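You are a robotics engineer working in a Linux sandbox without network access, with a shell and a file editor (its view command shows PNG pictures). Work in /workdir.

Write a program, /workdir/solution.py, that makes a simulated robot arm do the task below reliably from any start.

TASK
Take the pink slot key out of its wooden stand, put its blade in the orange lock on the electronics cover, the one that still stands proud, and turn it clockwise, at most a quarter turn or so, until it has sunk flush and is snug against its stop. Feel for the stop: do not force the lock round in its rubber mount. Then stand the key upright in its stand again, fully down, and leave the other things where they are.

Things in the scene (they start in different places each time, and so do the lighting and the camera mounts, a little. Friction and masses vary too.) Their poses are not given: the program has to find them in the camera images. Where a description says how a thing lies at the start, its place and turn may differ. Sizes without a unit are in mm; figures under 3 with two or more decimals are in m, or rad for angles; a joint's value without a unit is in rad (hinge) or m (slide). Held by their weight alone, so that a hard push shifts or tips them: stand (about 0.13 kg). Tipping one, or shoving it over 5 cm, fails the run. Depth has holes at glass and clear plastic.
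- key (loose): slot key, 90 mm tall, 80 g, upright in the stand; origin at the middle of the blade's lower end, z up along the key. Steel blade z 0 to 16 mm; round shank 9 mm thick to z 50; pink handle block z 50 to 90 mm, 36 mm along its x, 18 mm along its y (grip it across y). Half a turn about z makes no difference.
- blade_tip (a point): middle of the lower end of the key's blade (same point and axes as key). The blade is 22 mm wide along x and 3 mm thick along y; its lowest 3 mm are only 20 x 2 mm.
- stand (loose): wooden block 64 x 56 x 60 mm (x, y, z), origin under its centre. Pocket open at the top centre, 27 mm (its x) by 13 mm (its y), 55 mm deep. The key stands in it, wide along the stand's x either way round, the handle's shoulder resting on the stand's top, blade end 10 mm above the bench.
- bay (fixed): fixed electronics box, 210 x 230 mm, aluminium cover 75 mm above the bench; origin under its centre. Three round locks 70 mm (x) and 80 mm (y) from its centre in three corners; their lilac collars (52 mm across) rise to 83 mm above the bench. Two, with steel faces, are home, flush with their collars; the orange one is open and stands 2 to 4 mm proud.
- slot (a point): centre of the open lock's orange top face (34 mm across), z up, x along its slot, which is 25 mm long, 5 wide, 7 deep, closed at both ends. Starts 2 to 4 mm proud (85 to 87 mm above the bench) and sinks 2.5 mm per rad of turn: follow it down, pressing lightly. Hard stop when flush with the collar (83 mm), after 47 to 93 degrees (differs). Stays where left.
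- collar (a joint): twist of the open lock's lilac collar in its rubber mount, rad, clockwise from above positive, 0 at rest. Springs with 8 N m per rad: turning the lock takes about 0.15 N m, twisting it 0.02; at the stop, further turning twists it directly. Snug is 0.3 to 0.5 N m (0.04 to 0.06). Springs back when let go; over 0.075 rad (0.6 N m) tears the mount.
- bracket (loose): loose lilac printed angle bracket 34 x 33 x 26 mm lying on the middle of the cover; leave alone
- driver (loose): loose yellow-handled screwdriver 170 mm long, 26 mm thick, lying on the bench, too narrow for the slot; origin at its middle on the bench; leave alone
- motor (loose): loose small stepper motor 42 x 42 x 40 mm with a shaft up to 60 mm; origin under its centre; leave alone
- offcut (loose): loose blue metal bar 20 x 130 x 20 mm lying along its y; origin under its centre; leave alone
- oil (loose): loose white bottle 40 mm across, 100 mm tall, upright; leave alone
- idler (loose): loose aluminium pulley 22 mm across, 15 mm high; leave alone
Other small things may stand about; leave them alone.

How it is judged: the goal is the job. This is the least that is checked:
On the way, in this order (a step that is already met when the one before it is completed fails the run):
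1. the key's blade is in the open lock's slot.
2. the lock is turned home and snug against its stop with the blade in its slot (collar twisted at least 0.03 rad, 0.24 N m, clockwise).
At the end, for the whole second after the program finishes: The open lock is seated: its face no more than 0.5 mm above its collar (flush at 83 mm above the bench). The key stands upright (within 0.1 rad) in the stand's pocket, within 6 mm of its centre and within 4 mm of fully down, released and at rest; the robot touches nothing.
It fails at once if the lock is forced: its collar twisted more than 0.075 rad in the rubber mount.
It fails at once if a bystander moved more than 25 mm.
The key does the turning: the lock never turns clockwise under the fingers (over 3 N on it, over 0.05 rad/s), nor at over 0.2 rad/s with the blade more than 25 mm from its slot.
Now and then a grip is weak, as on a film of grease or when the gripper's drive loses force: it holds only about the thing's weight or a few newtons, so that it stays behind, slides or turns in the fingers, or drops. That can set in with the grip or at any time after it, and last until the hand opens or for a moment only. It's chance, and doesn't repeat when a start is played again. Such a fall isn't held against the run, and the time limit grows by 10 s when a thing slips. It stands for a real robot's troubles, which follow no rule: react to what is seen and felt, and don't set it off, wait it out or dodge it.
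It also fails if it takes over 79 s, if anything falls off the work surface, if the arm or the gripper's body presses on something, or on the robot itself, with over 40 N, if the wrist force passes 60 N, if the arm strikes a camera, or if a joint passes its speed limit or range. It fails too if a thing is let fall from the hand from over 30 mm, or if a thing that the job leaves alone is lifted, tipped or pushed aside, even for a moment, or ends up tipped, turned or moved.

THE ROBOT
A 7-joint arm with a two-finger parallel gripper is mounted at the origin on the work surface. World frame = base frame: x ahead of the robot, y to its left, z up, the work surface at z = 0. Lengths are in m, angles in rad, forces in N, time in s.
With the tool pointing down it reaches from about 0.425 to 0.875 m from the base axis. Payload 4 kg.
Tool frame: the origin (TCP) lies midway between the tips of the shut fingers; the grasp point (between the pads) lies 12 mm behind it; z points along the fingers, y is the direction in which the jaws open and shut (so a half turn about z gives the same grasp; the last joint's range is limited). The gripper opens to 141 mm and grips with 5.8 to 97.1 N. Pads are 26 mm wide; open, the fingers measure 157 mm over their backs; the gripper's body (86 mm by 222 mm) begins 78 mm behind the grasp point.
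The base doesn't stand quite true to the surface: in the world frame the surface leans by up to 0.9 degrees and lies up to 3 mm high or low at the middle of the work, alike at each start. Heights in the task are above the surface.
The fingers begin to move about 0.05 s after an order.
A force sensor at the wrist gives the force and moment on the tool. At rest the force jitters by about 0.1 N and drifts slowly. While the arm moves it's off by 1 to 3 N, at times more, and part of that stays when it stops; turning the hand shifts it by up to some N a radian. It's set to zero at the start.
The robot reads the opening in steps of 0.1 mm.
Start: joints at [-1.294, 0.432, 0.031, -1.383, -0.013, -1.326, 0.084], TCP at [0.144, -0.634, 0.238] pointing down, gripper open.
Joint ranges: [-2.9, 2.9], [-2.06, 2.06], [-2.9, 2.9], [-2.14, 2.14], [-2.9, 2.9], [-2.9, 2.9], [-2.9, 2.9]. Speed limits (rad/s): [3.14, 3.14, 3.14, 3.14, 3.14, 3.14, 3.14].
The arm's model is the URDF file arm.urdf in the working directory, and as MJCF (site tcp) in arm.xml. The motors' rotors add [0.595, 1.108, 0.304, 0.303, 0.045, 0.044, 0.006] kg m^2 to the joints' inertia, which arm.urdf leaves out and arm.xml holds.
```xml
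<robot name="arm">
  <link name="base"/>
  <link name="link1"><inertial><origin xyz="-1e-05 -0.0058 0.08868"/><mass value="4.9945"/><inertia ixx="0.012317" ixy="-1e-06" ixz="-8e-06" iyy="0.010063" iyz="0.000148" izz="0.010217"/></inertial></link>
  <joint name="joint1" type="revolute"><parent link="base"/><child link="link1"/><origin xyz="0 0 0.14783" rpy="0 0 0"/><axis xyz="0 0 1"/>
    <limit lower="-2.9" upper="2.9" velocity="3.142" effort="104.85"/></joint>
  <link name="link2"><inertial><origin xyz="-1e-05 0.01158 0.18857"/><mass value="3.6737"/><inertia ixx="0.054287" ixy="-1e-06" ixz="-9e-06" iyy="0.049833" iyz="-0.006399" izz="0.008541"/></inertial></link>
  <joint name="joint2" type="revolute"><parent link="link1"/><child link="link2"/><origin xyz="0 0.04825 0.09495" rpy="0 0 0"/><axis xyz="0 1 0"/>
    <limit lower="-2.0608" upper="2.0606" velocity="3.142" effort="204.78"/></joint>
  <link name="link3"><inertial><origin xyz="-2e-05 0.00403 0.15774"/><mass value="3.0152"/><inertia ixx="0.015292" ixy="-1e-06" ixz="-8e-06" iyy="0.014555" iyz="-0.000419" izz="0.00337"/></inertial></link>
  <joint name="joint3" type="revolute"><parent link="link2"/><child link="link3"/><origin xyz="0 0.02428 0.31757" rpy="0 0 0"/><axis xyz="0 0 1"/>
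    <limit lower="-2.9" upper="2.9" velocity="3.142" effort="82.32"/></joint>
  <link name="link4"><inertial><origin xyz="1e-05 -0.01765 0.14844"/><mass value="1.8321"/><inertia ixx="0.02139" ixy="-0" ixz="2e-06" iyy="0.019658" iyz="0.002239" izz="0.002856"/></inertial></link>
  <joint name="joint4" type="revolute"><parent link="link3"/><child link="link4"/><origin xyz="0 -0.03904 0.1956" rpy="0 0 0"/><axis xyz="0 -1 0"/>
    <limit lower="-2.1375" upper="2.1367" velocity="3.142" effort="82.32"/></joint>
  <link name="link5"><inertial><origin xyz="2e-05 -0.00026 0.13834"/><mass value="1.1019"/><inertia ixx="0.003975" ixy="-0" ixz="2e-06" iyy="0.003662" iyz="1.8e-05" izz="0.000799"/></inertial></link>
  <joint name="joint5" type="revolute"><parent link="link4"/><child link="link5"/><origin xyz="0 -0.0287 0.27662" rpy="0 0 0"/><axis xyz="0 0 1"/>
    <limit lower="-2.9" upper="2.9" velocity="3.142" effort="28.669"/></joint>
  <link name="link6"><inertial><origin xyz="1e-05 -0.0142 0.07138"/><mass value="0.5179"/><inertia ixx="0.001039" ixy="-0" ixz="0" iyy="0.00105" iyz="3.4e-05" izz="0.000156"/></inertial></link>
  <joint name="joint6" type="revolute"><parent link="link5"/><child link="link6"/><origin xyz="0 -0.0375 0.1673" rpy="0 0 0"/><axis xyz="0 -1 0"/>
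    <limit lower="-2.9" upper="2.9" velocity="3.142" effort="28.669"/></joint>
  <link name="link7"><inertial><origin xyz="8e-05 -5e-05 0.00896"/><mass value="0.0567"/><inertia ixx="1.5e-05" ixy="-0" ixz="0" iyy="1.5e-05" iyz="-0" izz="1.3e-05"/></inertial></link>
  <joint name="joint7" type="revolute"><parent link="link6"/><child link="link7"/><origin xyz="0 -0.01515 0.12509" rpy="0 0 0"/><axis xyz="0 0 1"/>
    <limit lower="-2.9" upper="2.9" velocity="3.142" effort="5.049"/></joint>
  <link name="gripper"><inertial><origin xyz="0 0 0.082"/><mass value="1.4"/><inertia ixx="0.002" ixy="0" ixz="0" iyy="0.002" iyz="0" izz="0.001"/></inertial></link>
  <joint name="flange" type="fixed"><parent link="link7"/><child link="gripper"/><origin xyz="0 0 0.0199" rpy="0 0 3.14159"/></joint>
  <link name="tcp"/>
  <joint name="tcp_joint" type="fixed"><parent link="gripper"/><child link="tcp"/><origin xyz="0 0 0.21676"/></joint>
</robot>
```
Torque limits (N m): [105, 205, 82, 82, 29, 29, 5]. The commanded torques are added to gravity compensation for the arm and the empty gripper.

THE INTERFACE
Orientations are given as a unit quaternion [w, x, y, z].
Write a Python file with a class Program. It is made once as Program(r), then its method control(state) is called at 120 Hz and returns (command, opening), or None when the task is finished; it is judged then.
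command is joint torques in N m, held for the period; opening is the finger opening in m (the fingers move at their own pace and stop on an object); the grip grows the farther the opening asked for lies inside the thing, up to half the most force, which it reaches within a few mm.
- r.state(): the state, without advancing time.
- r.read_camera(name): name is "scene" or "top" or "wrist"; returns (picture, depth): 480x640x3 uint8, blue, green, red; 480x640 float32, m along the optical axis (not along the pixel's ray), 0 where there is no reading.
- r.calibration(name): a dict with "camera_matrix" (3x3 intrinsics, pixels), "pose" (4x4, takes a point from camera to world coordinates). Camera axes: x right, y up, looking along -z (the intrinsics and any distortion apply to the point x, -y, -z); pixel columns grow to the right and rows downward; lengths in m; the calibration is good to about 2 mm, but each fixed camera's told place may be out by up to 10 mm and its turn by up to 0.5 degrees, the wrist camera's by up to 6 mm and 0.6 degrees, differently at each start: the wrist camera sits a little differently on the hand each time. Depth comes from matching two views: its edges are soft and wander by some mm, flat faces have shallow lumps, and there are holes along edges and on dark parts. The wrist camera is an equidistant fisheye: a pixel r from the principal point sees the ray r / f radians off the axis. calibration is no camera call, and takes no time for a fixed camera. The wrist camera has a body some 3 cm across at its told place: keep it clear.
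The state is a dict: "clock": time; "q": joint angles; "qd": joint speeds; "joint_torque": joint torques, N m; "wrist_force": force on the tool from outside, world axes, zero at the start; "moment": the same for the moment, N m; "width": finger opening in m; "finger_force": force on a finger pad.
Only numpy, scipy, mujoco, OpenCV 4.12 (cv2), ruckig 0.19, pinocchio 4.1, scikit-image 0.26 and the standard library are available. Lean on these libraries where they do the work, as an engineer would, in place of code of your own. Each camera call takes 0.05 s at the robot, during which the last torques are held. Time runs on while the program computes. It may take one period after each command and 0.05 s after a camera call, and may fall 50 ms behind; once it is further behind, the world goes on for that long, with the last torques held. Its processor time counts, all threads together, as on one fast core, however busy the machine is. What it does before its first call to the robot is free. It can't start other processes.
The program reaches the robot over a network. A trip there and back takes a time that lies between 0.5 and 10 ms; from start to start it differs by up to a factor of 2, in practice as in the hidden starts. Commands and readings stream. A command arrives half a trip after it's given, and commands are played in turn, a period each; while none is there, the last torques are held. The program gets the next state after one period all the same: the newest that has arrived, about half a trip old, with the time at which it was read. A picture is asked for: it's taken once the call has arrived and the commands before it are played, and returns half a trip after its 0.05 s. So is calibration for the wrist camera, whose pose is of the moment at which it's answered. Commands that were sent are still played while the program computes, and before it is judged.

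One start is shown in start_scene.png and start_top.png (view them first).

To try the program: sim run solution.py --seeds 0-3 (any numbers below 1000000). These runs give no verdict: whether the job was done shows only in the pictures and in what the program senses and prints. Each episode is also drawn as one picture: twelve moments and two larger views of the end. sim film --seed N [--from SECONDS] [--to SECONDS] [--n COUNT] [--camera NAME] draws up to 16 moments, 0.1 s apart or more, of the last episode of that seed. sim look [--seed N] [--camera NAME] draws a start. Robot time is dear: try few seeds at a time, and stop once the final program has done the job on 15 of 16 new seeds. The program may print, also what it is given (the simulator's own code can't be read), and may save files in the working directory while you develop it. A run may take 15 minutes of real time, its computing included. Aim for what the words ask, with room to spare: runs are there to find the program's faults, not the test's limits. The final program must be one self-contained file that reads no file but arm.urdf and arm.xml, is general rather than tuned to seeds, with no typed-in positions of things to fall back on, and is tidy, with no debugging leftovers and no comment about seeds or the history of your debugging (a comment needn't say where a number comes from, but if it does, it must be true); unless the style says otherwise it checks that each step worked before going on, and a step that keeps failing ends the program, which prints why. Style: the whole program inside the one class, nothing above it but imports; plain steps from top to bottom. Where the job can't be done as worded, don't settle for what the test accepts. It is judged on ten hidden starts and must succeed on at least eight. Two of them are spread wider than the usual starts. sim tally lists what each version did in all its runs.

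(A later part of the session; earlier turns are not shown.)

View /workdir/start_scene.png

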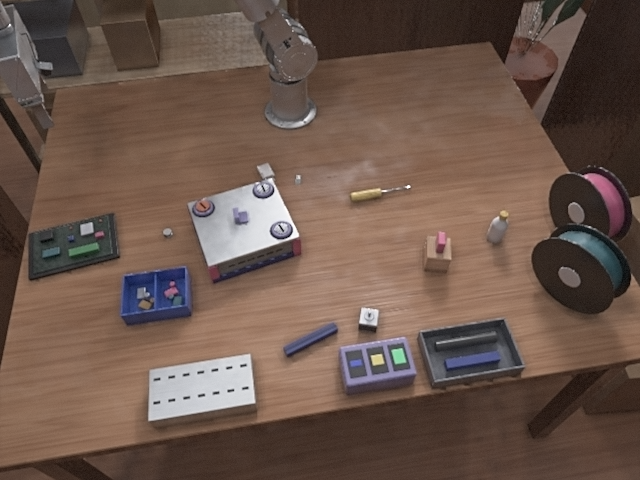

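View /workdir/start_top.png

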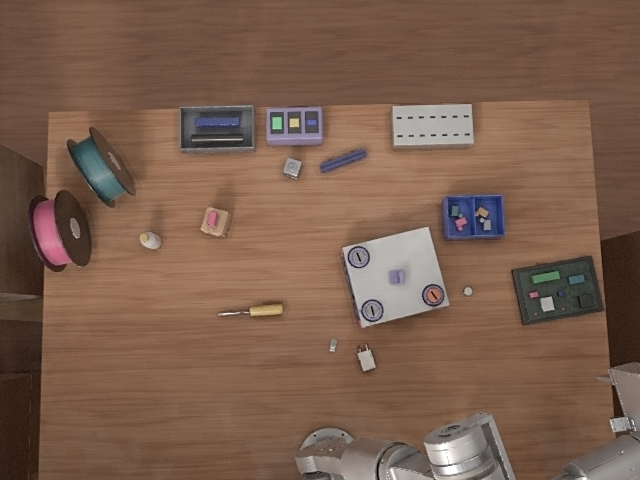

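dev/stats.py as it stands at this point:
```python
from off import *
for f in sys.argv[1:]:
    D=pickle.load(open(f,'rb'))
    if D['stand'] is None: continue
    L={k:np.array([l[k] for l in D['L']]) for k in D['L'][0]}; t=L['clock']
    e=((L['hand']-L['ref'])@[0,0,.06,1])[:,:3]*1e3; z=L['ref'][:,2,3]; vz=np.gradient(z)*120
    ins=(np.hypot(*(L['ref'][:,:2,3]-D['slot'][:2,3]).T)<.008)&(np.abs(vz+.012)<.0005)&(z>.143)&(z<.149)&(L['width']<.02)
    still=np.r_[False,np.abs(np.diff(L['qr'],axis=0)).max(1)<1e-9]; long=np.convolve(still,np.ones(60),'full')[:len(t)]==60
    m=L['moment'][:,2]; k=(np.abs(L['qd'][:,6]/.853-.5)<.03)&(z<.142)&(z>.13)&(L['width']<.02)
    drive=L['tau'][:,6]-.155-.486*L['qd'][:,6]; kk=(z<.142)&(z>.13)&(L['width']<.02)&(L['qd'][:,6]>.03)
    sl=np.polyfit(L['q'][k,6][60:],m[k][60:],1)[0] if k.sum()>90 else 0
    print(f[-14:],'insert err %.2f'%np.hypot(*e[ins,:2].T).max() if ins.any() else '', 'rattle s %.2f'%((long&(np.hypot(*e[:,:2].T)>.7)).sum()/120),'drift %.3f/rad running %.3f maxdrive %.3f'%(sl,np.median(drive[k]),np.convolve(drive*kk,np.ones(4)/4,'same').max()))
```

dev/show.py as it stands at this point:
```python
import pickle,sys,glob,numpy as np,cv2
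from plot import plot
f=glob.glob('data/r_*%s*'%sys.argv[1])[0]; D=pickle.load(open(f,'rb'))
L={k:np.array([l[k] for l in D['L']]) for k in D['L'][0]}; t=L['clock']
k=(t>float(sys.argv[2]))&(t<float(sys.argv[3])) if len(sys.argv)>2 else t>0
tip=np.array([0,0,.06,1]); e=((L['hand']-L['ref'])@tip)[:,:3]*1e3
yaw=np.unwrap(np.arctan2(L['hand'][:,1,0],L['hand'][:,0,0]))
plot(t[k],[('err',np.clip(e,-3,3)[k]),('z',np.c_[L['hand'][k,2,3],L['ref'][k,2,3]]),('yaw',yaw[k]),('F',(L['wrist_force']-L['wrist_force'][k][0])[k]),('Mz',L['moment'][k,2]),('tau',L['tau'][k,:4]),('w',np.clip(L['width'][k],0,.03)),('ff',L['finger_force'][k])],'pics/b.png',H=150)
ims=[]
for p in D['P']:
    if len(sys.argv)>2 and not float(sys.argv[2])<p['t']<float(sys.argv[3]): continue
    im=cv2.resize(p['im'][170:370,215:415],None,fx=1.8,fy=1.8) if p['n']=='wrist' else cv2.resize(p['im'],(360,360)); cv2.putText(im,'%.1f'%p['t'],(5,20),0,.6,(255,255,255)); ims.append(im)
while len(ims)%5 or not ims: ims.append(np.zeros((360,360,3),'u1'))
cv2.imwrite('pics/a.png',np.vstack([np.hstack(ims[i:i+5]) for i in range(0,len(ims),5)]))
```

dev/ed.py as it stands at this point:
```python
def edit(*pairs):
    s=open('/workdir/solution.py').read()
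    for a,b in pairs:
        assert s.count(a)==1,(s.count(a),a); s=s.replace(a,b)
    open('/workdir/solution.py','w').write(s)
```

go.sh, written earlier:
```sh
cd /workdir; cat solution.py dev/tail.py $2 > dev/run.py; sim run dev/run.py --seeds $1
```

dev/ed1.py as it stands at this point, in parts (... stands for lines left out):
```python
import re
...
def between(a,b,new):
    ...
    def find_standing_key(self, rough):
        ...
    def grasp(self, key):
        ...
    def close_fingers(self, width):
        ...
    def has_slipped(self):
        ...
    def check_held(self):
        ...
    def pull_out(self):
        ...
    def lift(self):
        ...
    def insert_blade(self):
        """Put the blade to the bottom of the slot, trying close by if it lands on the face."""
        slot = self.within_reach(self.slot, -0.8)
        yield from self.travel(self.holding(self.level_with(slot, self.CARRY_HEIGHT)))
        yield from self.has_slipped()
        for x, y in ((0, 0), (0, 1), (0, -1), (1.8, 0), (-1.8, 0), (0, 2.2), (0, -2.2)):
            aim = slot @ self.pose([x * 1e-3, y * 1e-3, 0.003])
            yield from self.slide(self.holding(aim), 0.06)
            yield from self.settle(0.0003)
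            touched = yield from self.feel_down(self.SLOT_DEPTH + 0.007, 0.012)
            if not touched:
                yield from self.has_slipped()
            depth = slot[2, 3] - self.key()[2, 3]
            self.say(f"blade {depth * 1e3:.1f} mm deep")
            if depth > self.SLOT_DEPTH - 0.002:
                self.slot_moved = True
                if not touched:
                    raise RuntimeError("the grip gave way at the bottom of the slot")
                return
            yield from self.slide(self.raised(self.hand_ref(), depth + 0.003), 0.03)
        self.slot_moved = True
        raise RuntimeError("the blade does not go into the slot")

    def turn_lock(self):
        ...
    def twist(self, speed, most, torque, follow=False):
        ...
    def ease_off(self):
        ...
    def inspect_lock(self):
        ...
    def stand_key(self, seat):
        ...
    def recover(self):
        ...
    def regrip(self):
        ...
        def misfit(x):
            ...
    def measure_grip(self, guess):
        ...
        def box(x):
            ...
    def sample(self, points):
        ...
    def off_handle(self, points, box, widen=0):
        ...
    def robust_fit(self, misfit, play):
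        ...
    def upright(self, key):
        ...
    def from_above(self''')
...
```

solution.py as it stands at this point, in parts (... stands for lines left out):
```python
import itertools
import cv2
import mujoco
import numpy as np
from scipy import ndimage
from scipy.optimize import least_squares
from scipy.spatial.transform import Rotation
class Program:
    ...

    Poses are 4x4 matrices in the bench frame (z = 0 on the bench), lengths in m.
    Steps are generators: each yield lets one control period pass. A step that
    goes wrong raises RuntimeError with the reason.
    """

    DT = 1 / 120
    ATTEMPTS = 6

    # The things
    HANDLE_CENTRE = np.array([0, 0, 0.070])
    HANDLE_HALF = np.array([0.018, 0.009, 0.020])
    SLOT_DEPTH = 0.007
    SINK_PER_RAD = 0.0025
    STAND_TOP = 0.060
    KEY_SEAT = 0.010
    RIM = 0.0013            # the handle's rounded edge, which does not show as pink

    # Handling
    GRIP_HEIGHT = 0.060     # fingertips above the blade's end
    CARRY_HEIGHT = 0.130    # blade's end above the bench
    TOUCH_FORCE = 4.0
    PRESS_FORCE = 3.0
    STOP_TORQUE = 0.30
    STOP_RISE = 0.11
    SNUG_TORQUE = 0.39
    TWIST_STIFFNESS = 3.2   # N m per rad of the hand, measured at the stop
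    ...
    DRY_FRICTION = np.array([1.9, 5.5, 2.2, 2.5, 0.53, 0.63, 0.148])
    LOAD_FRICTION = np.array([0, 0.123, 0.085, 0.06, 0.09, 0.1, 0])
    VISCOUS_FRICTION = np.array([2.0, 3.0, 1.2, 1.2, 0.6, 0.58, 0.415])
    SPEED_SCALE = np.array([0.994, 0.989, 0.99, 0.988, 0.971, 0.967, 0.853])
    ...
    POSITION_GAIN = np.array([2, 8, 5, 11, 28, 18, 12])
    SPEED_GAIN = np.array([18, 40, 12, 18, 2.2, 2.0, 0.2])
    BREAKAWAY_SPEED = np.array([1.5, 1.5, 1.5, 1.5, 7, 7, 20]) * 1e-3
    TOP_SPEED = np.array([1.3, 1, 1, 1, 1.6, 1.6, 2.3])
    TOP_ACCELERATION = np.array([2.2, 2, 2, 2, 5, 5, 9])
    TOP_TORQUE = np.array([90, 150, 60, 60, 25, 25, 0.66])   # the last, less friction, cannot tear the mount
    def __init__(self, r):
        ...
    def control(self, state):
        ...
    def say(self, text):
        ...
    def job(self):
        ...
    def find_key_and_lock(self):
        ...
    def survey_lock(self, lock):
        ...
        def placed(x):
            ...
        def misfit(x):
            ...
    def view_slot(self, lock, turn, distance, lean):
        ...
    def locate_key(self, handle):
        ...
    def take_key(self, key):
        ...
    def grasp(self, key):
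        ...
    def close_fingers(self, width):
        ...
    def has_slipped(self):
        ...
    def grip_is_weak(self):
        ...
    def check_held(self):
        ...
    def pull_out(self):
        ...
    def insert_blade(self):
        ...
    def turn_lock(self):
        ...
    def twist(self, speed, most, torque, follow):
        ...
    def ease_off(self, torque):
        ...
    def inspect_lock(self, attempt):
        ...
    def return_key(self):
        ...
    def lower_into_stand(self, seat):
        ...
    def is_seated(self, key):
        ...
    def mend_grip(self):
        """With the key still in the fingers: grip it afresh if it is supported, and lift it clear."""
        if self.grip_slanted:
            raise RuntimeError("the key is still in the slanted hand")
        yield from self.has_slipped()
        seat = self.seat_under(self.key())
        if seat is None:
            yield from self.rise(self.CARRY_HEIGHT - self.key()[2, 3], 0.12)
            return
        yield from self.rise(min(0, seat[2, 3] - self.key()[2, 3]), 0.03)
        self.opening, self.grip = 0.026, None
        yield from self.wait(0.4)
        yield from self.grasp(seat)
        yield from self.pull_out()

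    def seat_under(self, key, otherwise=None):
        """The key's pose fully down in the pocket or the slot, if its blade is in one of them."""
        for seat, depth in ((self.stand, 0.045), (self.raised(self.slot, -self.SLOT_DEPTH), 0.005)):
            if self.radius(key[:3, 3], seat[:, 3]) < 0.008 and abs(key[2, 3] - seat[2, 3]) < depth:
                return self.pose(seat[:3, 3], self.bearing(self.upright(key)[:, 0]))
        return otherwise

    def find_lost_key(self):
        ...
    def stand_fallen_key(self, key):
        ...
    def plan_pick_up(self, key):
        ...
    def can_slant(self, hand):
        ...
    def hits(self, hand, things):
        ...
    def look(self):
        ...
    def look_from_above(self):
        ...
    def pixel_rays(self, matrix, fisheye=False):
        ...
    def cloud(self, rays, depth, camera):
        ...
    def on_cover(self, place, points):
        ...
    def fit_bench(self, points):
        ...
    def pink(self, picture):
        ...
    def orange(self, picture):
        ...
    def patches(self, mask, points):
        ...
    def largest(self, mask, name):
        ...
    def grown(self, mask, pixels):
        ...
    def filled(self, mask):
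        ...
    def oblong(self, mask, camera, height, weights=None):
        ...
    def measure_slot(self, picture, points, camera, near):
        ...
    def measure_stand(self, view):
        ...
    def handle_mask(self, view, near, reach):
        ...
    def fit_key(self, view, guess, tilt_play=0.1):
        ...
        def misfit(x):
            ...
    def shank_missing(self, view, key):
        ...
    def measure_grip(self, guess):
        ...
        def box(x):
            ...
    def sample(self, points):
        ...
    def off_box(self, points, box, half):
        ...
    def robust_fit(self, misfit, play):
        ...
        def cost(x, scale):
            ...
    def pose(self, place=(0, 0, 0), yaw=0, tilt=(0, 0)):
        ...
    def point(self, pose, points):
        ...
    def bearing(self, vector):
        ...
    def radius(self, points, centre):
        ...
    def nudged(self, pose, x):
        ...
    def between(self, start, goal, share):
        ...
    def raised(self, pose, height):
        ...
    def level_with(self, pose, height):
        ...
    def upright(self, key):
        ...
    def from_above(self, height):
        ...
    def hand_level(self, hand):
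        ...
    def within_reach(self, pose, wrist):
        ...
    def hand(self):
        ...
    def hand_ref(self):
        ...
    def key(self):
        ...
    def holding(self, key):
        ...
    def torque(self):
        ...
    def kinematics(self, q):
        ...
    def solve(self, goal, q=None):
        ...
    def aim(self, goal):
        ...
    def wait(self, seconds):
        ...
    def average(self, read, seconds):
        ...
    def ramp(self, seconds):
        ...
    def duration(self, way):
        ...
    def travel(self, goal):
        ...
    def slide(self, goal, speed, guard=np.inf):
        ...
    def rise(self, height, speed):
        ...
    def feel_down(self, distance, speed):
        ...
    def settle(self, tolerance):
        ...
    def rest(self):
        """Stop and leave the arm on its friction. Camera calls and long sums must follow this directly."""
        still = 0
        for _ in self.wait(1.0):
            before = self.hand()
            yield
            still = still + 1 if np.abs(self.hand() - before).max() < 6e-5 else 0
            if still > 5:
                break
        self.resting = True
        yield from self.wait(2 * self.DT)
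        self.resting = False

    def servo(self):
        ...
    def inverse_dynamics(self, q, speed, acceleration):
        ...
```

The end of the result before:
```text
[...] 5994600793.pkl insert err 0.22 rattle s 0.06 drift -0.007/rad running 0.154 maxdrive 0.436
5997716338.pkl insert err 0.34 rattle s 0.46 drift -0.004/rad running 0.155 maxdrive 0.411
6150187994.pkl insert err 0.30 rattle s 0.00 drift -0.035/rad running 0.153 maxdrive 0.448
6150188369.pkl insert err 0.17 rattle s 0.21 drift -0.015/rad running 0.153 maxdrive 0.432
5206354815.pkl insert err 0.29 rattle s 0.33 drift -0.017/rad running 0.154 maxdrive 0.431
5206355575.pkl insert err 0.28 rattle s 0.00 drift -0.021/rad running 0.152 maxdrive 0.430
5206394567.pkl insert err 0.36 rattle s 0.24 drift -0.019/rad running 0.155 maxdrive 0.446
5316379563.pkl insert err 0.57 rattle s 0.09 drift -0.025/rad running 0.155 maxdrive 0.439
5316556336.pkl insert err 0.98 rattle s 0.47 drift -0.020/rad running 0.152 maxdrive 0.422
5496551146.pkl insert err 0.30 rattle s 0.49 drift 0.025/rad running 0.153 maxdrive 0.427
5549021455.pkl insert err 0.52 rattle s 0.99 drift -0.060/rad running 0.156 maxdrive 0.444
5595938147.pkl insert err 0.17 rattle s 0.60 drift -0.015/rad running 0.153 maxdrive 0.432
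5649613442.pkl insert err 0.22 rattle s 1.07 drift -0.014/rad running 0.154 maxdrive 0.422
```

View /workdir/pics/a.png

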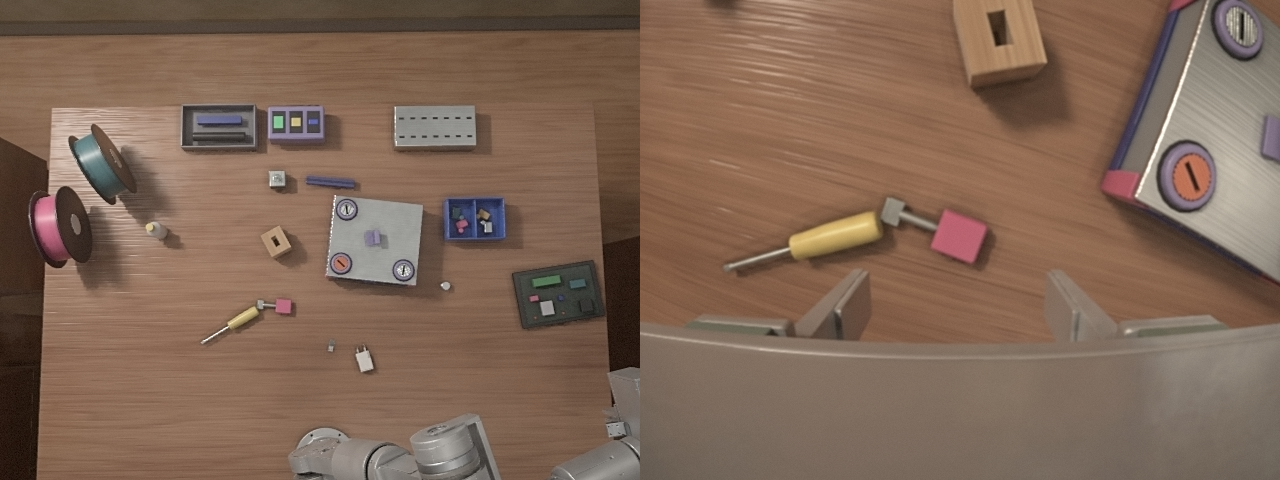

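```bash
cd /workdir; mv data/r_* data/old; bash dev/go.sh 23,10 | grep -v '\[grip\]'; python dev/stats.py data/r_*; python dev/show.py $(python - <<'E'
import glob,pickle
print(min(glob.glob('data/r_*'),key=lambda f:abs(pickle.load(open(f,'rb'))['stand'][1,3]-.3424)*-1)[7:-4])
E
) 16 26; sed -n 88,400p solution.py
```

View /workdir/pics/b.png

```text
seed 23: ran (35.5 s, 0.16 s of it while the program computed)
  peaks (forces smoothed over 0.04 s; joint_speed as a share of its limit): {'wrist_N': 5.67, 'joint_speed': 0.74}
  printed:
      4.9 s  the lock's face is 86.1 mm high; the views agree to 0.08 mm
     17.2 s  the blade is 6.7 mm deep
     22.9 s  holding 0.39 N m after the hand turned 85 degrees
     26.2 s  the lock's face is 0.0 mm above its collar
     28.4 s    [stand] [-0.4  0.3 -0.3] 3.4 deg
     34.0 s  the key stands 1.3 mm from the pocket's centre, 0.3 mm up
     34.0 s  done: the lock is home and snug, the key is in its stand
     34.0 s  log 6410070405
seed 10: ran (39.75 s, 0.2 s of it while the program computed)
  peaks (forces smoothed over 0.04 s; joint_speed as a share of its limit): {'wrist_N': 4.88, 'joint_speed': 0.77}
  printed:
      5.4 s  the lock's face is 86.2 mm high; the views agree to 0.63 mm
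     11.4 s    [low finger force] 36.4 w 17.9
     11.5 s  the grip is too weak to lift the key
     20.6 s  the blade is 7.0 mm deep
     26.7 s  holding 0.39 N m after the hand turned 95 degrees
     30.2 s  the lock's face is 0.2 mm above its collar
     32.6 s    [stand] [1.  0.1 0. ] 0.4 deg
     38.3 s  the key stands 1.9 mm from the pocket's centre, 0.0 mm up
     38.3 s  done: the lock is home and snug, the key is in its stand
     38.3 s  log 6410083145
seed 10 drawn, picture: /workdir/pics/film_35_10.png
seed 23 drawn, picture: /workdir/pics/film_35_23.png
2 run
6410070405.pkl insert err 0.50 rattle s 0.04 drift -0.142/rad running 0.154 maxdrive 0.433
6410083145.pkl insert err 0.40 rattle s 0.00 drift -0.061/rad running 0.154 maxdrive 0.442
        print(f"{self.state['clock']:5.1f} s  {text}")

    # ------------------------------------------------------------------ the job

    def job(self):
        handle, lock = self.find_key_and_lock()
        yield from self.survey_lock(lock)
        for attempt in range(self.ATTEMPTS):
            try:
                if self.grip is not None:
                    yield from self.mend_grip()
                else:
                    if attempt:
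                        handle = yield from self.find_lost_key()
                    key = yield from self.locate_key(handle)
                    if key[2, 2] < 0.8:
                        key = yield from self.stand_fallen_key(key)
                    if self.snug and self.is_seated(key):
                        if self.slot_moved:
                            yield from self.inspect_lock(attempt)
                        break
                    yield from self.take_key(key)
                if self.slot_moved:
                    yield from self.inspect_lock(attempt)
                if not self.snug:
                    yield from self.insert_blade()
                    yield from self.turn_lock()
                    yield from self.pull_out()
                    yield from self.inspect_lock(attempt)
                yield from self.return_key()
                break
            except RuntimeError as reason:
                self.say(reason)
        else:
            raise RuntimeError(f"{self.ATTEMPTS} attempts have failed")
        self.say("done: the lock is home and snug, the key is in its stand")

    def find_key_and_lock(self):
        """Rough places of the key's handle and the open lock, from the top camera."""
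        picture, points = self.look_from_above()
        pink = self.pink(picture)
        keys = [place for place, length in self.patches(pink, points)
                if 0.07 < place[2] < 0.115 and length < 0.07
                and np.percentile(points[self.radius(points, place) < 0.045, 2], 98) < 0.125]
        locks = [place for place, length in self.patches(self.orange(picture) & (points[..., 2] > 0.07), points)
                 if place[2] < 0.10 and 0.015 < length < 0.05 and self.on_cover(place, points)]
        if not keys or not locks:
            raise RuntimeError("the top camera does not show both the key and the open lock")
        self.other_pink = self.grown(pink & ~(self.radius(points, keys[0]) < 0.04), 2)
        self.lock_from_above = locks[0]
        return keys[0], locks[0]

    def survey_lock(self, lock):
        """Look at the slot from three sides; solve for it, the camera's mount and the bench."""
        told = self.r.calibration("wrist")
        self.mount = np.linalg.inv(self.hand()) @ told["pose"]
        self.rays = self.pixel_rays(told["camera_matrix"], fisheye=True)
        yield
        sightings = []
        for turn, distance, lean in ((-1.3, 0.12, 0), (0, 0.07, -0.25), (1.3, 0.07, 0)):
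            slot, points, camera = yield from self.view_slot(lock, turn, distance, lean)
            lock = slot[:3, 3]
            normal, offset = self.fit_bench(points)
            bench = lock - normal * (lock @ normal - offset)
            seen = np.array([[*lock, 1], [*bench, 1], [*normal, 0], slot[:, 0]]).T
            sightings.append((self.hand(), np.linalg.inv(camera) @ seen))

        def placed(x):
            mount = self.nudged(self.mount, x)
            return np.array([(hand @ mount @ seen)[:3].T for hand, seen in sightings])

        def misfit(x):
            off = placed(x) - placed(x).mean(0)
            return np.r_[off[:, 0].ravel() / 2e-4, off[:, 2].ravel() / 2e-3, x[:3] / 3e-3, x[3:] / 5e-3]

        x = least_squares(misfit, np.zeros(6), x_scale=1e-3).x
        found = placed(x)
        centre, bench, normal, _ = found.mean(0)
        spread = np.abs(found[:, 0] - centre).max()
        if spread > 0.002:
            raise RuntimeError(f"the views of the slot disagree by {spread * 1e3:.1f} mm")
        self.mount = self.nudged(self.mount, x)
        self.base[:3, :3] = Rotation.align_vectors([[0, 0, 1]], [normal])[0].as_matrix()
        self.base[2, 3] = -self.base[2, :3] @ bench
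        self.slot = self.pose(self.point(self.base, centre), self.bearing(self.base[:3, :3] @ found[-1, 3]))
        self.say(f"the lock's face is {self.slot[2, 3] * 1e3:.1f} mm high; the views agree to {spread * 1e3:.2f} mm")

    def view_slot(self, lock, turn, distance, lean):
        """The slot as seen from one side, or from a little further round if that view is poor."""
        for further in (0, 0.4, -0.4):
            view = self.pose(lock, self.bearing(lock) + turn + further) @ self.pose(tilt=(lean, 0))
            yield from self.travel(view @ self.from_above(distance))
            picture, points, camera = yield from self.look()
            try:
                return self.measure_slot(picture, points, camera, lock)[0], points, camera
            except RuntimeError as reason:
                self.say(reason)
        raise RuntimeError("the slot cannot be measured")

    def locate_key(self, handle):
        """The key's pose, from the wrist camera above the rough place of its handle."""
        self.opening = 0.09
        over = self.pose([*handle[:2], 0], self.bearing(handle))
        yield from self.travel(over @ self.from_above(max(0.16, handle[2] + 0.06)))
        view = yield from self.look()
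        points = self.sample(view[1][self.handle_mask(view, handle, 0.055)])
        top = np.percentile(points[:, 2], 80)
        points = points[points[:, 2] > top - 0.012]
        middle, sides, degrees = cv2.minAreaRect(points[:, :2].astype(np.float32))
        yaw = np.radians(degrees + 90 * (sides[1] > sides[0]))
        if self.stand is None:
            key, _ = self.fit_key(view, self.pose([*middle, top - 0.09], yaw), tilt_play=0.0005)
            return self.within_reach(key, 0)
        upright, flat, on_edge = (0, 0), (np.pi / 2, 0), (0, np.pi / 2)
        fits = []
        for tilt, half, quarters in ((upright, 0.02, 2), (flat, 0.009, 4), (on_edge, 0.018, 4)):
            for quarter in range(quarters):
                box = self.pose([*middle, top - half], yaw + quarter * np.pi / 2) @ self.pose(tilt=tilt)
                key, misfit = self.fit_key(view, box @ self.pose(-self.HANDLE_CENTRE))
                fits.append((misfit + 0.002 * self.shank_missing(view, key), key))
        return min(fits, key=lambda fit: fit[0])[1]

    def take_key(self, key):
        """Grip the key where it stands, and lift it clear."""
        if self.stand is None:
            self.opening = 0.045
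            yield from self.travel(key @ self.from_above(0.115))
            key, _ = self.fit_key((yield from self.look()), key, tilt_play=0.0005)
            self.stand = key = self.upright(key)
        else:
            self.opening = 0.045 + 0.18 * np.linalg.norm(key[:2, 2])
            key = self.within_reach(self.seat_under(key, self.upright(key)), 0)
            yield from self.travel(key @ self.from_above(0.115))
        yield from self.grasp(key)
        yield from self.pull_out()

    def grasp(self, key):
        """Lower the open fingers round the upright handle, close them, and see how the key sits."""
        if (yield from self.slide(key @ self.from_above(self.GRIP_HEIGHT), 0.08, guard=10)):
            raise RuntimeError("the fingers met something on the way down to the key")
        yield from self.settle(0.0005)
        yield from self.close_fingers(2 * self.HANDLE_HALF[1])
        self.grip = yield from self.measure_grip(self.from_above(self.GRIP_HEIGHT))
        self.grips_seen, self.grip_slanted = [self.grip], False

    def close_fingers(self, width):
        """Meet the handle gently, so as not to knock it askew, then squeeze; again if that feels weak."""
        for _ in range(3):
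            self.opening = self.state["width"]
            while self.opening > width - 0.002:
                self.opening -= self.DT * (0.05 if self.opening > width + 0.004 else 0.015)
                yield
            self.opening = 0.0
            yield from self.wait(0.3)
            self.held_width = self.state["width"]
            if abs(self.held_width - width) > 0.003:
                raise RuntimeError(f"the fingers shut to {self.held_width * 1e3:.1f} mm, not on the handle")
            if not self.grip_is_weak():
                return
            self.say("the grip feels weak")
            self.opening = width + 0.008
            yield from self.wait(0.4)
        raise RuntimeError("the fingers do not grip firmly")

    def has_slipped(self):
        """Look at the key between the fingers, bring its pose up to date, and tell if it moved."""
        self.check_held()
        seen = yield from self.measure_grip(self.grip)
        moved = seen[:3, 3] - self.grip[:3, 3]
        slipped = np.any(np.abs(moved) > [0.003, 0.003, 0.001])
        if slipped:
            self.say(f"the blade's end has moved {np.linalg.norm(moved) * 1e3:.1f} mm in the hand")
            self.grips_seen = []
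        self.grips_seen.append(seen)
        self.grip = np.mean(self.grips_seen, 0)
        self.grip[:3, :3] = Rotation.from_matrix(self.grip[:3, :3]).as_matrix()
        return slipped

    def grip_is_weak(self):
        return self.state["finger_force"] < 30

    def check_held(self):
        if self.grip is not None and self.state["width"] < self.held_width - 0.005:
            self.grip = None
            raise RuntimeError("the key has left the fingers")

    def pull_out(self):
        """Raise the key a little, see that it came along, then lift it clear."""
        if not self.grip_is_weak():
            yield from self.rise(0.012, 0.03)
        if (yield from self.has_slipped()) or self.grip_is_weak():
            raise RuntimeError("the grip is too weak to lift the key")
        yield from self.rise(self.CARRY_HEIGHT - self.key()[2, 3], 0.12)

    def insert_blade(self):
        """Put the blade to the bottom of the slot, trying close by if it lands on the face."""
        slot = self.within_reach(self.slot, -0.9)
        yield from self.travel(self.holding(self.level_with(slot, self.CARRY_HEIGHT)))
        yield from self.has_slipped()
        self.slot_moved = True
        for x, y in ((0, 0), (0, 1.5), (0, -1.5), (2, 0), (-2, 0), (0, 3), (0, -3)):
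            yield from self.slide(self.holding(slot @ self.pose([x * 1e-3, y * 1e-3, 0.003])), 0.06)
            yield from self.settle(0.0003)
            touched = yield from self.feel_down(self.SLOT_DEPTH + 0.008, 0.012)
            slipped = yield from self.has_slipped()
            depth = slot[2, 3] - self.key()[2, 3]
            self.say(f"the blade is {depth * 1e3:.1f} mm deep")
            if depth > self.SLOT_DEPTH - 0.002:
                shallow = self.grip[2, 3] > self.GRIP_HEIGHT + 0.006
                if slipped or shallow or not touched or self.grip_is_weak():
                    raise RuntimeError("the grip is not firm enough to turn the lock")
                return
            yield from self.rise(depth + 0.003, 0.03)
        raise RuntimeError("the blade does not go into the slot")

    def turn_lock(self):
        """Turn to the stop, ease off to zero the torque reading there, then snug it."""
        start = self.key()
        yield from self.twist(0.5, 2.05, self.STOP_TORQUE, follow=True)
        yield from self.ease_off(self.STOP_TORQUE)
        self.zero_moment = yield from self.average(lambda: self.moment.copy(), 0.15)
        yield from self.twist(0.15, 0.6, self.SNUG_TORQUE, follow=False)
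        torque = yield from self.average(self.torque, 0.3)
        turned = Rotation.from_matrix(start[:3, :3].T @ self.key()[:3, :3]).magnitude()
        self.say(f"holding {torque:.2f} N m after the hand turned {np.degrees(turned):.0f} degrees")
        yield from self.ease_off(torque)
        if torque < 0.32:
            raise RuntimeError("the lock did not hold the torque")
        self.snug = True

    def twist(self, speed, most, torque, follow):
        """Turn the key clockwise until it feels the torque.

        With `follow` it presses lightly after the sinking lock. The sensor's zero wanders as the
        hand turns, so once the lock is running, the stop is felt as a rise over the running torque.
        """
        start, integral = self.hand_ref() @ self.grip, self.integral.copy()
        height = self.key()[2, 3]
        angle = rate = give = 0.0
        readings = []
        while self.torque() < torque:
            readings.append(self.torque())
            if follow and angle > 0.45:
                torque = np.median(readings[-45:-20]) + self.STOP_RISE
            rate = min(speed, rate + 3 * self.DT)
            angle += rate * self.DT
            pressed = self.force[2] - self.zero_force[2]
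            give += np.clip(0.0008 * (self.PRESS_FORCE - pressed), -0.004, 0.003) * self.DT
            drop = self.SINK_PER_RAD * angle + give if follow else 0
            self.aim(self.holding(start @ self.pose([0, 0, -drop], -angle)))
            yield
            sliding = height - self.key()[2, 3] > self.SINK_PER_RAD * angle + 0.003
            pried = abs(self.state["width"] - self.held_width) > 0.0006
            if sliding or pried or self.grip_is_weak() or angle > most:
                self.integral = integral
                yield from self.ease_off(max(0.15, self.torque()))
                raise RuntimeError("the lock met no stop" if angle > most else "the grip gave way in the turn")
        if follow:
            self.integral = integral

    def ease_off(self, torque):
        """Stop pressing, and turn back from about this torque until the blade is free in its play."""
        pried = max(0, self.state["width"] - self.held_width) / 0.026
        back = 0.06 + pried + torque / self.TWIST_STIFFNESS
        key = self.hand_ref() @ self.grip
        lag = Rotation.from_matrix(key[:3, :3].T @ self.key()[:3, :3]).as_rotvec()[2]
        pressed = self.key()[2, 3] - key[2, 3]
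        for share in self.ramp(0.5):
            self.aim(self.holding(key @ self.pose([0, 0, share * pressed], share * (lag + back))))
            yield
        yield from self.wait(0.15)

    def inspect_lock(self, attempt):
        """See how the slot lies now and that a snug lock is flush, from a new side at each attempt."""
        wrist = self.q_ref[6] - np.copysign(0.5 * (attempt > 0), self.q_ref[6])
        over = self.pose([*self.slot[:2, 3], self.CARRY_HEIGHT], self.bearing(self.slot[:, 3]) - wrist)
        over = over @ self.pose([-0.032, 0, 0])
        yield from self.travel(over @ self.from_above(self.GRIP_HEIGHT) if self.grip is None else self.holding(over))
        seen, proud = self.measure_slot(*(yield from self.look()), self.slot[:3, 3])
        seen[:2, 3] = self.slot[:2, 3]
        self.slot, self.slot_moved = seen, False
        self.say(f"the lock's face is {proud * 1e3:.1f} mm above its collar")
        if self.snug and proud > 0.0007:
            self.snug = False
            raise RuntimeError("the lock is not home")

    def return_key(self):
        """Look at the pocket, lower the key into it, let go, and see that it stands."""
        over = self.level_with(self.stand, self.CARRY_HEIGHT)
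        yield from self.travel(self.holding(over @ self.pose([-0.035, 0, 0])))
        yield from self.has_slipped()
        self.measure_stand((yield from self.look()))
        yield from self.slide(self.holding(self.level_with(self.stand, 0.115)), 0.12)
        yield from self.lower_into_stand(self.stand)
        self.opening = 0.05
        key, _ = self.fit_key((yield from self.look()), self.stand)
        off = (key[:3, 3] - self.stand[:3, 3]) * 1e3
        self.say(f"the key stands {np.hypot(*off[:2]):.1f} mm from the pocket's centre, {off[2]:.1f} mm up")
        if not self.is_seated(key):
            raise RuntimeError("the key does not stand properly")

    def lower_into_stand(self, seat):
        """Feel the key down into the pocket, trying close by if it catches; let go and rise."""
        height = self.STAND_TOP + 0.006
        for x, y in ((0, 0), (0, 2.5), (0, -2.5), (3, 0), (-3, 0), (0, 5), (0, -5)):
            aim = self.level_with(seat @ self.pose([x * 1e-3, y * 1e-3, 0]), height)
            yield from self.slide(self.holding(aim), 0.08)
            yield from self.settle(0.0005)
            if not (yield from self.feel_down(height - seat[2, 3] - 0.006, 0.035)):
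                yield from self.feel_down(0.011, 0.012)
            if not self.grip_slanted:
                yield from self.has_slipped()
            if self.key()[2, 3] < seat[2, 3] + 0.004:
```

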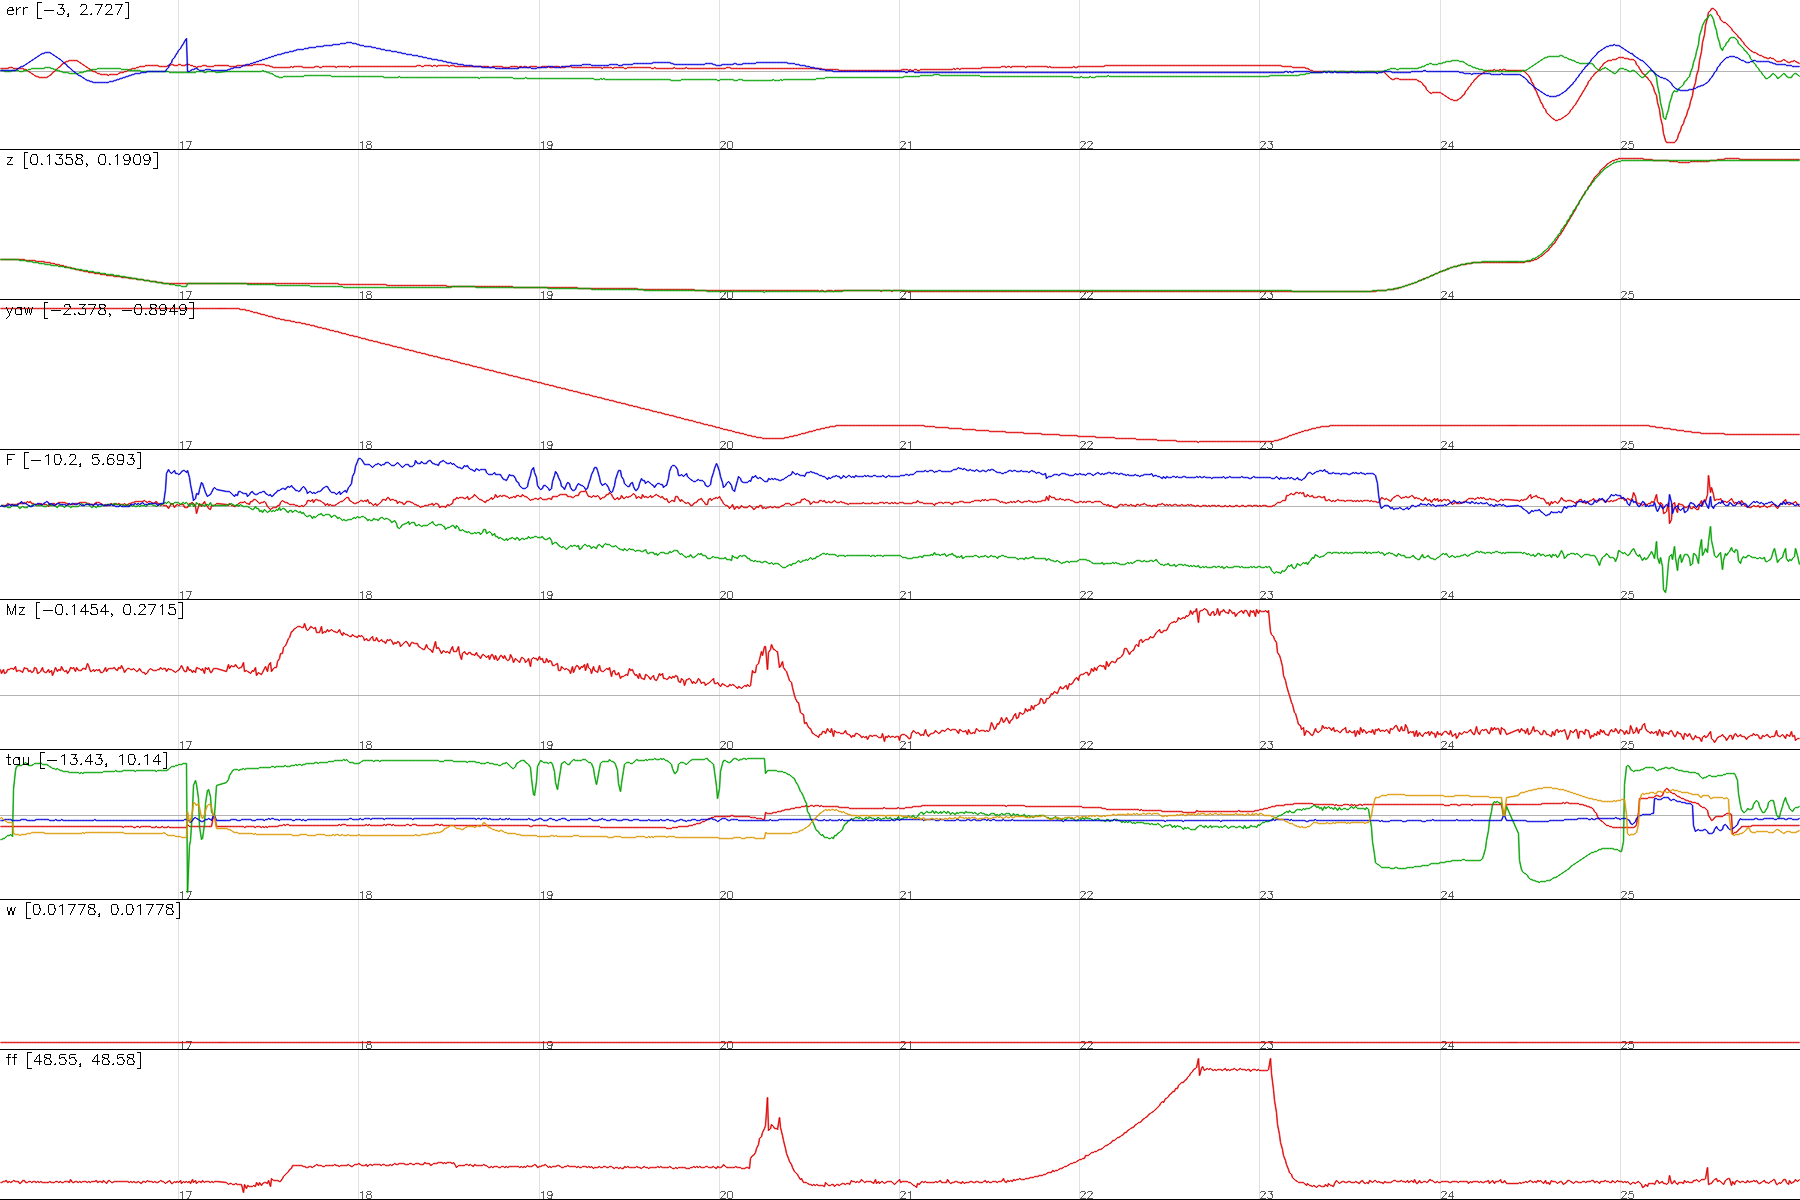

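```bash
cd /workdir; cat > dev/ed8.py <<'E'
from ed import edit
edit(('''            yield from self.slide(self.holding(slot @ self.pose([x * 1e-3, y * 1e-3, 0.003])), 0.06)
''','''            aim = slot @ self.pose([x * 1e-3, y * 1e-3, 0.003])
            if (yield from self.slide(self.holding(aim), 0.06, guard=8)):
                raise RuntimeError("the key met the lock too soon")
'''),
('''            yield from self.slide(self.holding(aim), 0.08)
''','''            if (yield from self.slide(self.holding(aim), 0.08, guard=8)):
                raise RuntimeError("the key met the stand too soon")
'''),
('''        if seat is None:
            yield from self.rise(self.CARRY_HEIGHT - self.key()[2, 3], 0.12)
            return
        yield from self.rise(min(0, seat[2, 3] - self.key()[2, 3]), 0.03)
''','''        if seat is not None and self.key()[2, 3] > seat[2, 3] + 0.001:
            yield from self.settle(0.0005)
            yield from self.feel_down(self.key()[2, 3] - seat[2, 3], 0.025)
            yield from self.has_slipped()
        if seat is None or self.key()[2, 3] > seat[2, 3] + 0.003:
            yield from self.rise(self.CARRY_HEIGHT - self.key()[2, 3], 0.12)
            return
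'''),
("grip it afresh if it is supported, and lift it clear","grip it afresh if it can be set down, and lift it clear"),
("-self.SLOT_DEPTH), 0.005))","-self.SLOT_DEPTH), 0.015))"),
("if its blade is in one of them","if its blade is in or just over one"),
("ATTEMPTS = 6","ATTEMPTS = 8"),
("the handle's rounded edge, which does not show as pink","how far the pink outline lies inside the handle's edge"),
("long sums must","long computations must"),
)
E
python dev/ed8.py; mv data/r_* data/old
(cat solution.py dev/tail.py dev/faults.py; echo "MODE=('pull',.5,.0177,9)") > dev/f11.py; sim run dev/f11.py --seeds 14 | grep -v '\[grip\]'; sim run solution.py --seeds 100-107
```

```text
seed 14: ran (38.63 s, 0.23 s of it while the program computed)
  peaks (forces smoothed over 0.04 s; joint_speed as a share of its limit): {'wrist_N': 5.8, 'joint_speed': 0.75}
  printed:
      5.2 s  the lock's face is 85.1 mm high; the views agree to 0.17 mm
      6.8 s    [key] [602.1 163.1  10.1] z [0. 0. 1.] x [ 0.95 -0.33 -0.  ]
     16.6 s  the blade is 6.7 mm deep
     21.7 s  holding 0.38 N m after the hand turned 67 degrees
     22.4 s    [fault ('pull', 0.5, 0.0177, 9) at 22.9]
     23.0 s    [low finger force] 31.6 w 17.9
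     23.4 s  the grip is too weak to lift the key
     29.7 s  the lock's face is -0.0 mm above its collar
     31.5 s    [stand] [ 4.  -0.4 -0.2] -1.1 deg
     37.1 s  the key stands 1.1 mm from the pocket's centre, 0.2 mm up
     37.1 s  done: the lock is home and snug, the key is in its stand
     37.1 s  log 6566538872
seed 14 drawn, picture: /workdir/pics/film_36_14.png
1 run
seed 100: ran (36.18 s, 0.05 s of it while the program computed)
  peaks (forces smoothed over 0.04 s; joint_speed as a share of its limit): {'wrist_N': 5.53, 'joint_speed': 0.77}
  printed:
      5.3 s  the lock's face is 85.5 mm high; the views agree to 0.11 mm
     17.5 s  the blade is 6.8 mm deep
     23.1 s  holding 0.39 N m after the hand turned 78 degrees
     26.9 s  the lock's face is -0.2 mm above its collar
     34.8 s  the key stands 2.3 mm from the pocket's centre, 0.2 mm up
     34.8 s  done: the lock is home and snug, the key is in its stand
seed 101: ran (35.75 s, 0.05 s of it while the program computed)
  peaks (forces smoothed over 0.04 s; joint_speed as a share of its limit): {'wrist_N': 5.39, 'joint_speed': 0.74}
  printed:
      5.4 s  the lock's face is 85.9 mm high; the views agree to 0.15 mm
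     17.4 s  the blade is 6.6 mm deep
     23.0 s  holding 0.39 N m after the hand turned 80 degrees
     26.8 s  the lock's face is 0.1 mm above its collar
     34.4 s  the key stands 1.4 mm from the pocket's centre, 0.4 mm up
     34.4 s  done: the lock is home and snug, the key is in its stand
seed 102: ran (35.26 s, 0.07 s of it while the program computed)
  peaks (forces smoothed over 0.04 s; joint_speed as a share of its limit): {'wrist_N': 4.99, 'joint_speed': 0.74}
  printed:
      5.6 s  the lock's face is 85.8 mm high; the views agree to 0.11 mm
     17.6 s  the blade is 6.5 mm deep
     23.1 s  holding 0.37 N m after the hand turned 75 degrees
     26.4 s  the lock's face is -0.1 mm above its collar
     33.9 s  the key stands 0.5 mm from the pocket's centre, 0.5 mm up
     33.9 s  done: the lock is home and snug, the key is in its stand
seed 103: ran (36.77 s, 0.05 s of it while the program computed)
  peaks (forces smoothed over 0.04 s; joint_speed as a share of its limit): {'wrist_N': 5.52, 'joint_speed': 0.76}
  printed:
      5.2 s  the lock's face is 86.4 mm high; the views agree to 0.10 mm
     17.6 s  the blade is 6.8 mm deep
     24.1 s  holding 0.38 N m after the hand turned 104 degrees
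     27.3 s  the lock's face is -0.0 mm above its collar
     35.4 s  the key stands 0.7 mm from the pocket's centre, 0.1 mm up
     35.4 s  done: the lock is home and snug, the key is in its stand
seed 104: ran (37.96 s, 0.06 s of it while the program computed)
  peaks (forces smoothed over 0.04 s; joint_speed as a share of its limit): {'wrist_N': 4.99, 'joint_speed': 0.75}
  printed:
      6.0 s  the lock's face is 86.4 mm high; the views agree to 0.54 mm
     17.9 s  the blade is 6.5 mm deep
     24.2 s  holding 0.39 N m after the hand turned 100 degrees
     28.1 s  the lock's face is -0.2 mm above its collar
     36.6 s  the key stands 2.2 mm from the pocket's centre, 0.3 mm up
     36.6 s  done: the lock is home and snug, the key is in its stand
seed 105: ran (37.07 s)
  peaks (forces smoothed over 0.04 s; joint_speed as a share of its limit): {'wrist_N': 5.16, 'joint_speed': 0.75}
  printed:
      4.9 s  the lock's face is 85.6 mm high; the views agree to 0.23 mm
     17.3 s  the blade is 7.2 mm deep
     23.0 s  holding 0.39 N m after the hand turned 80 degrees
     26.6 s  the lock's face is 0.1 mm above its collar
     35.7 s  the key stands 1.7 mm from the pocket's centre, 0.1 mm up
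     35.7 s  done: the lock is home and snug, the key is in its stand
seed 106: ran (7.48 s)
  peaks (forces smoothed over 0.04 s; joint_speed as a share of its limit): {'wrist_N': 2.83, 'joint_speed': 0.74}
  printed:
      3.8 s  the slot is not seen whole
      4.9 s  the slot is not seen whole
      6.1 s  the wrist camera does not show the slot
      6.1 s  giving up: the slot cannot be measured
seed 107: ran (36.29 s)
  peaks (forces smoothed over 0.04 s; joint_speed as a share of its limit): {'wrist_N': 5.14, 'joint_speed': 0.77}
  printed:
      5.5 s  the lock's face is 86.5 mm high; the views agree to 0.07 mm
     10.4 s  the grip feels weak
     18.0 s  the blade is 6.6 mm deep
     24.1 s  holding 0.39 N m after the hand turned 94 degrees
     27.5 s  the lock's face is 0.1 mm above its collar
     34.9 s  the key stands 1.1 mm from the pocket's centre, 0.4 mm up
     34.9 s  done: the lock is home and snug, the key is in its stand
seed 100 drawn, picture: /workdir/pics/film_44_100.png
seed 101 drawn, picture: /workdir/pics/film_44_101.png
seed 102 drawn, picture: /workdir/pics/film_44_102.png
seed 103 drawn, picture: /workdir/pics/film_44_103.png
seed 104 drawn, picture: /workdir/pics/film_44_104.png
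seed 105 drawn, picture: /workdir/pics/film_44_105.png
seed 106 drawn, picture: /workdir/pics/film_44_106.png
seed 107 drawn, picture: /workdir/pics/film_44_107.png
8 run
```

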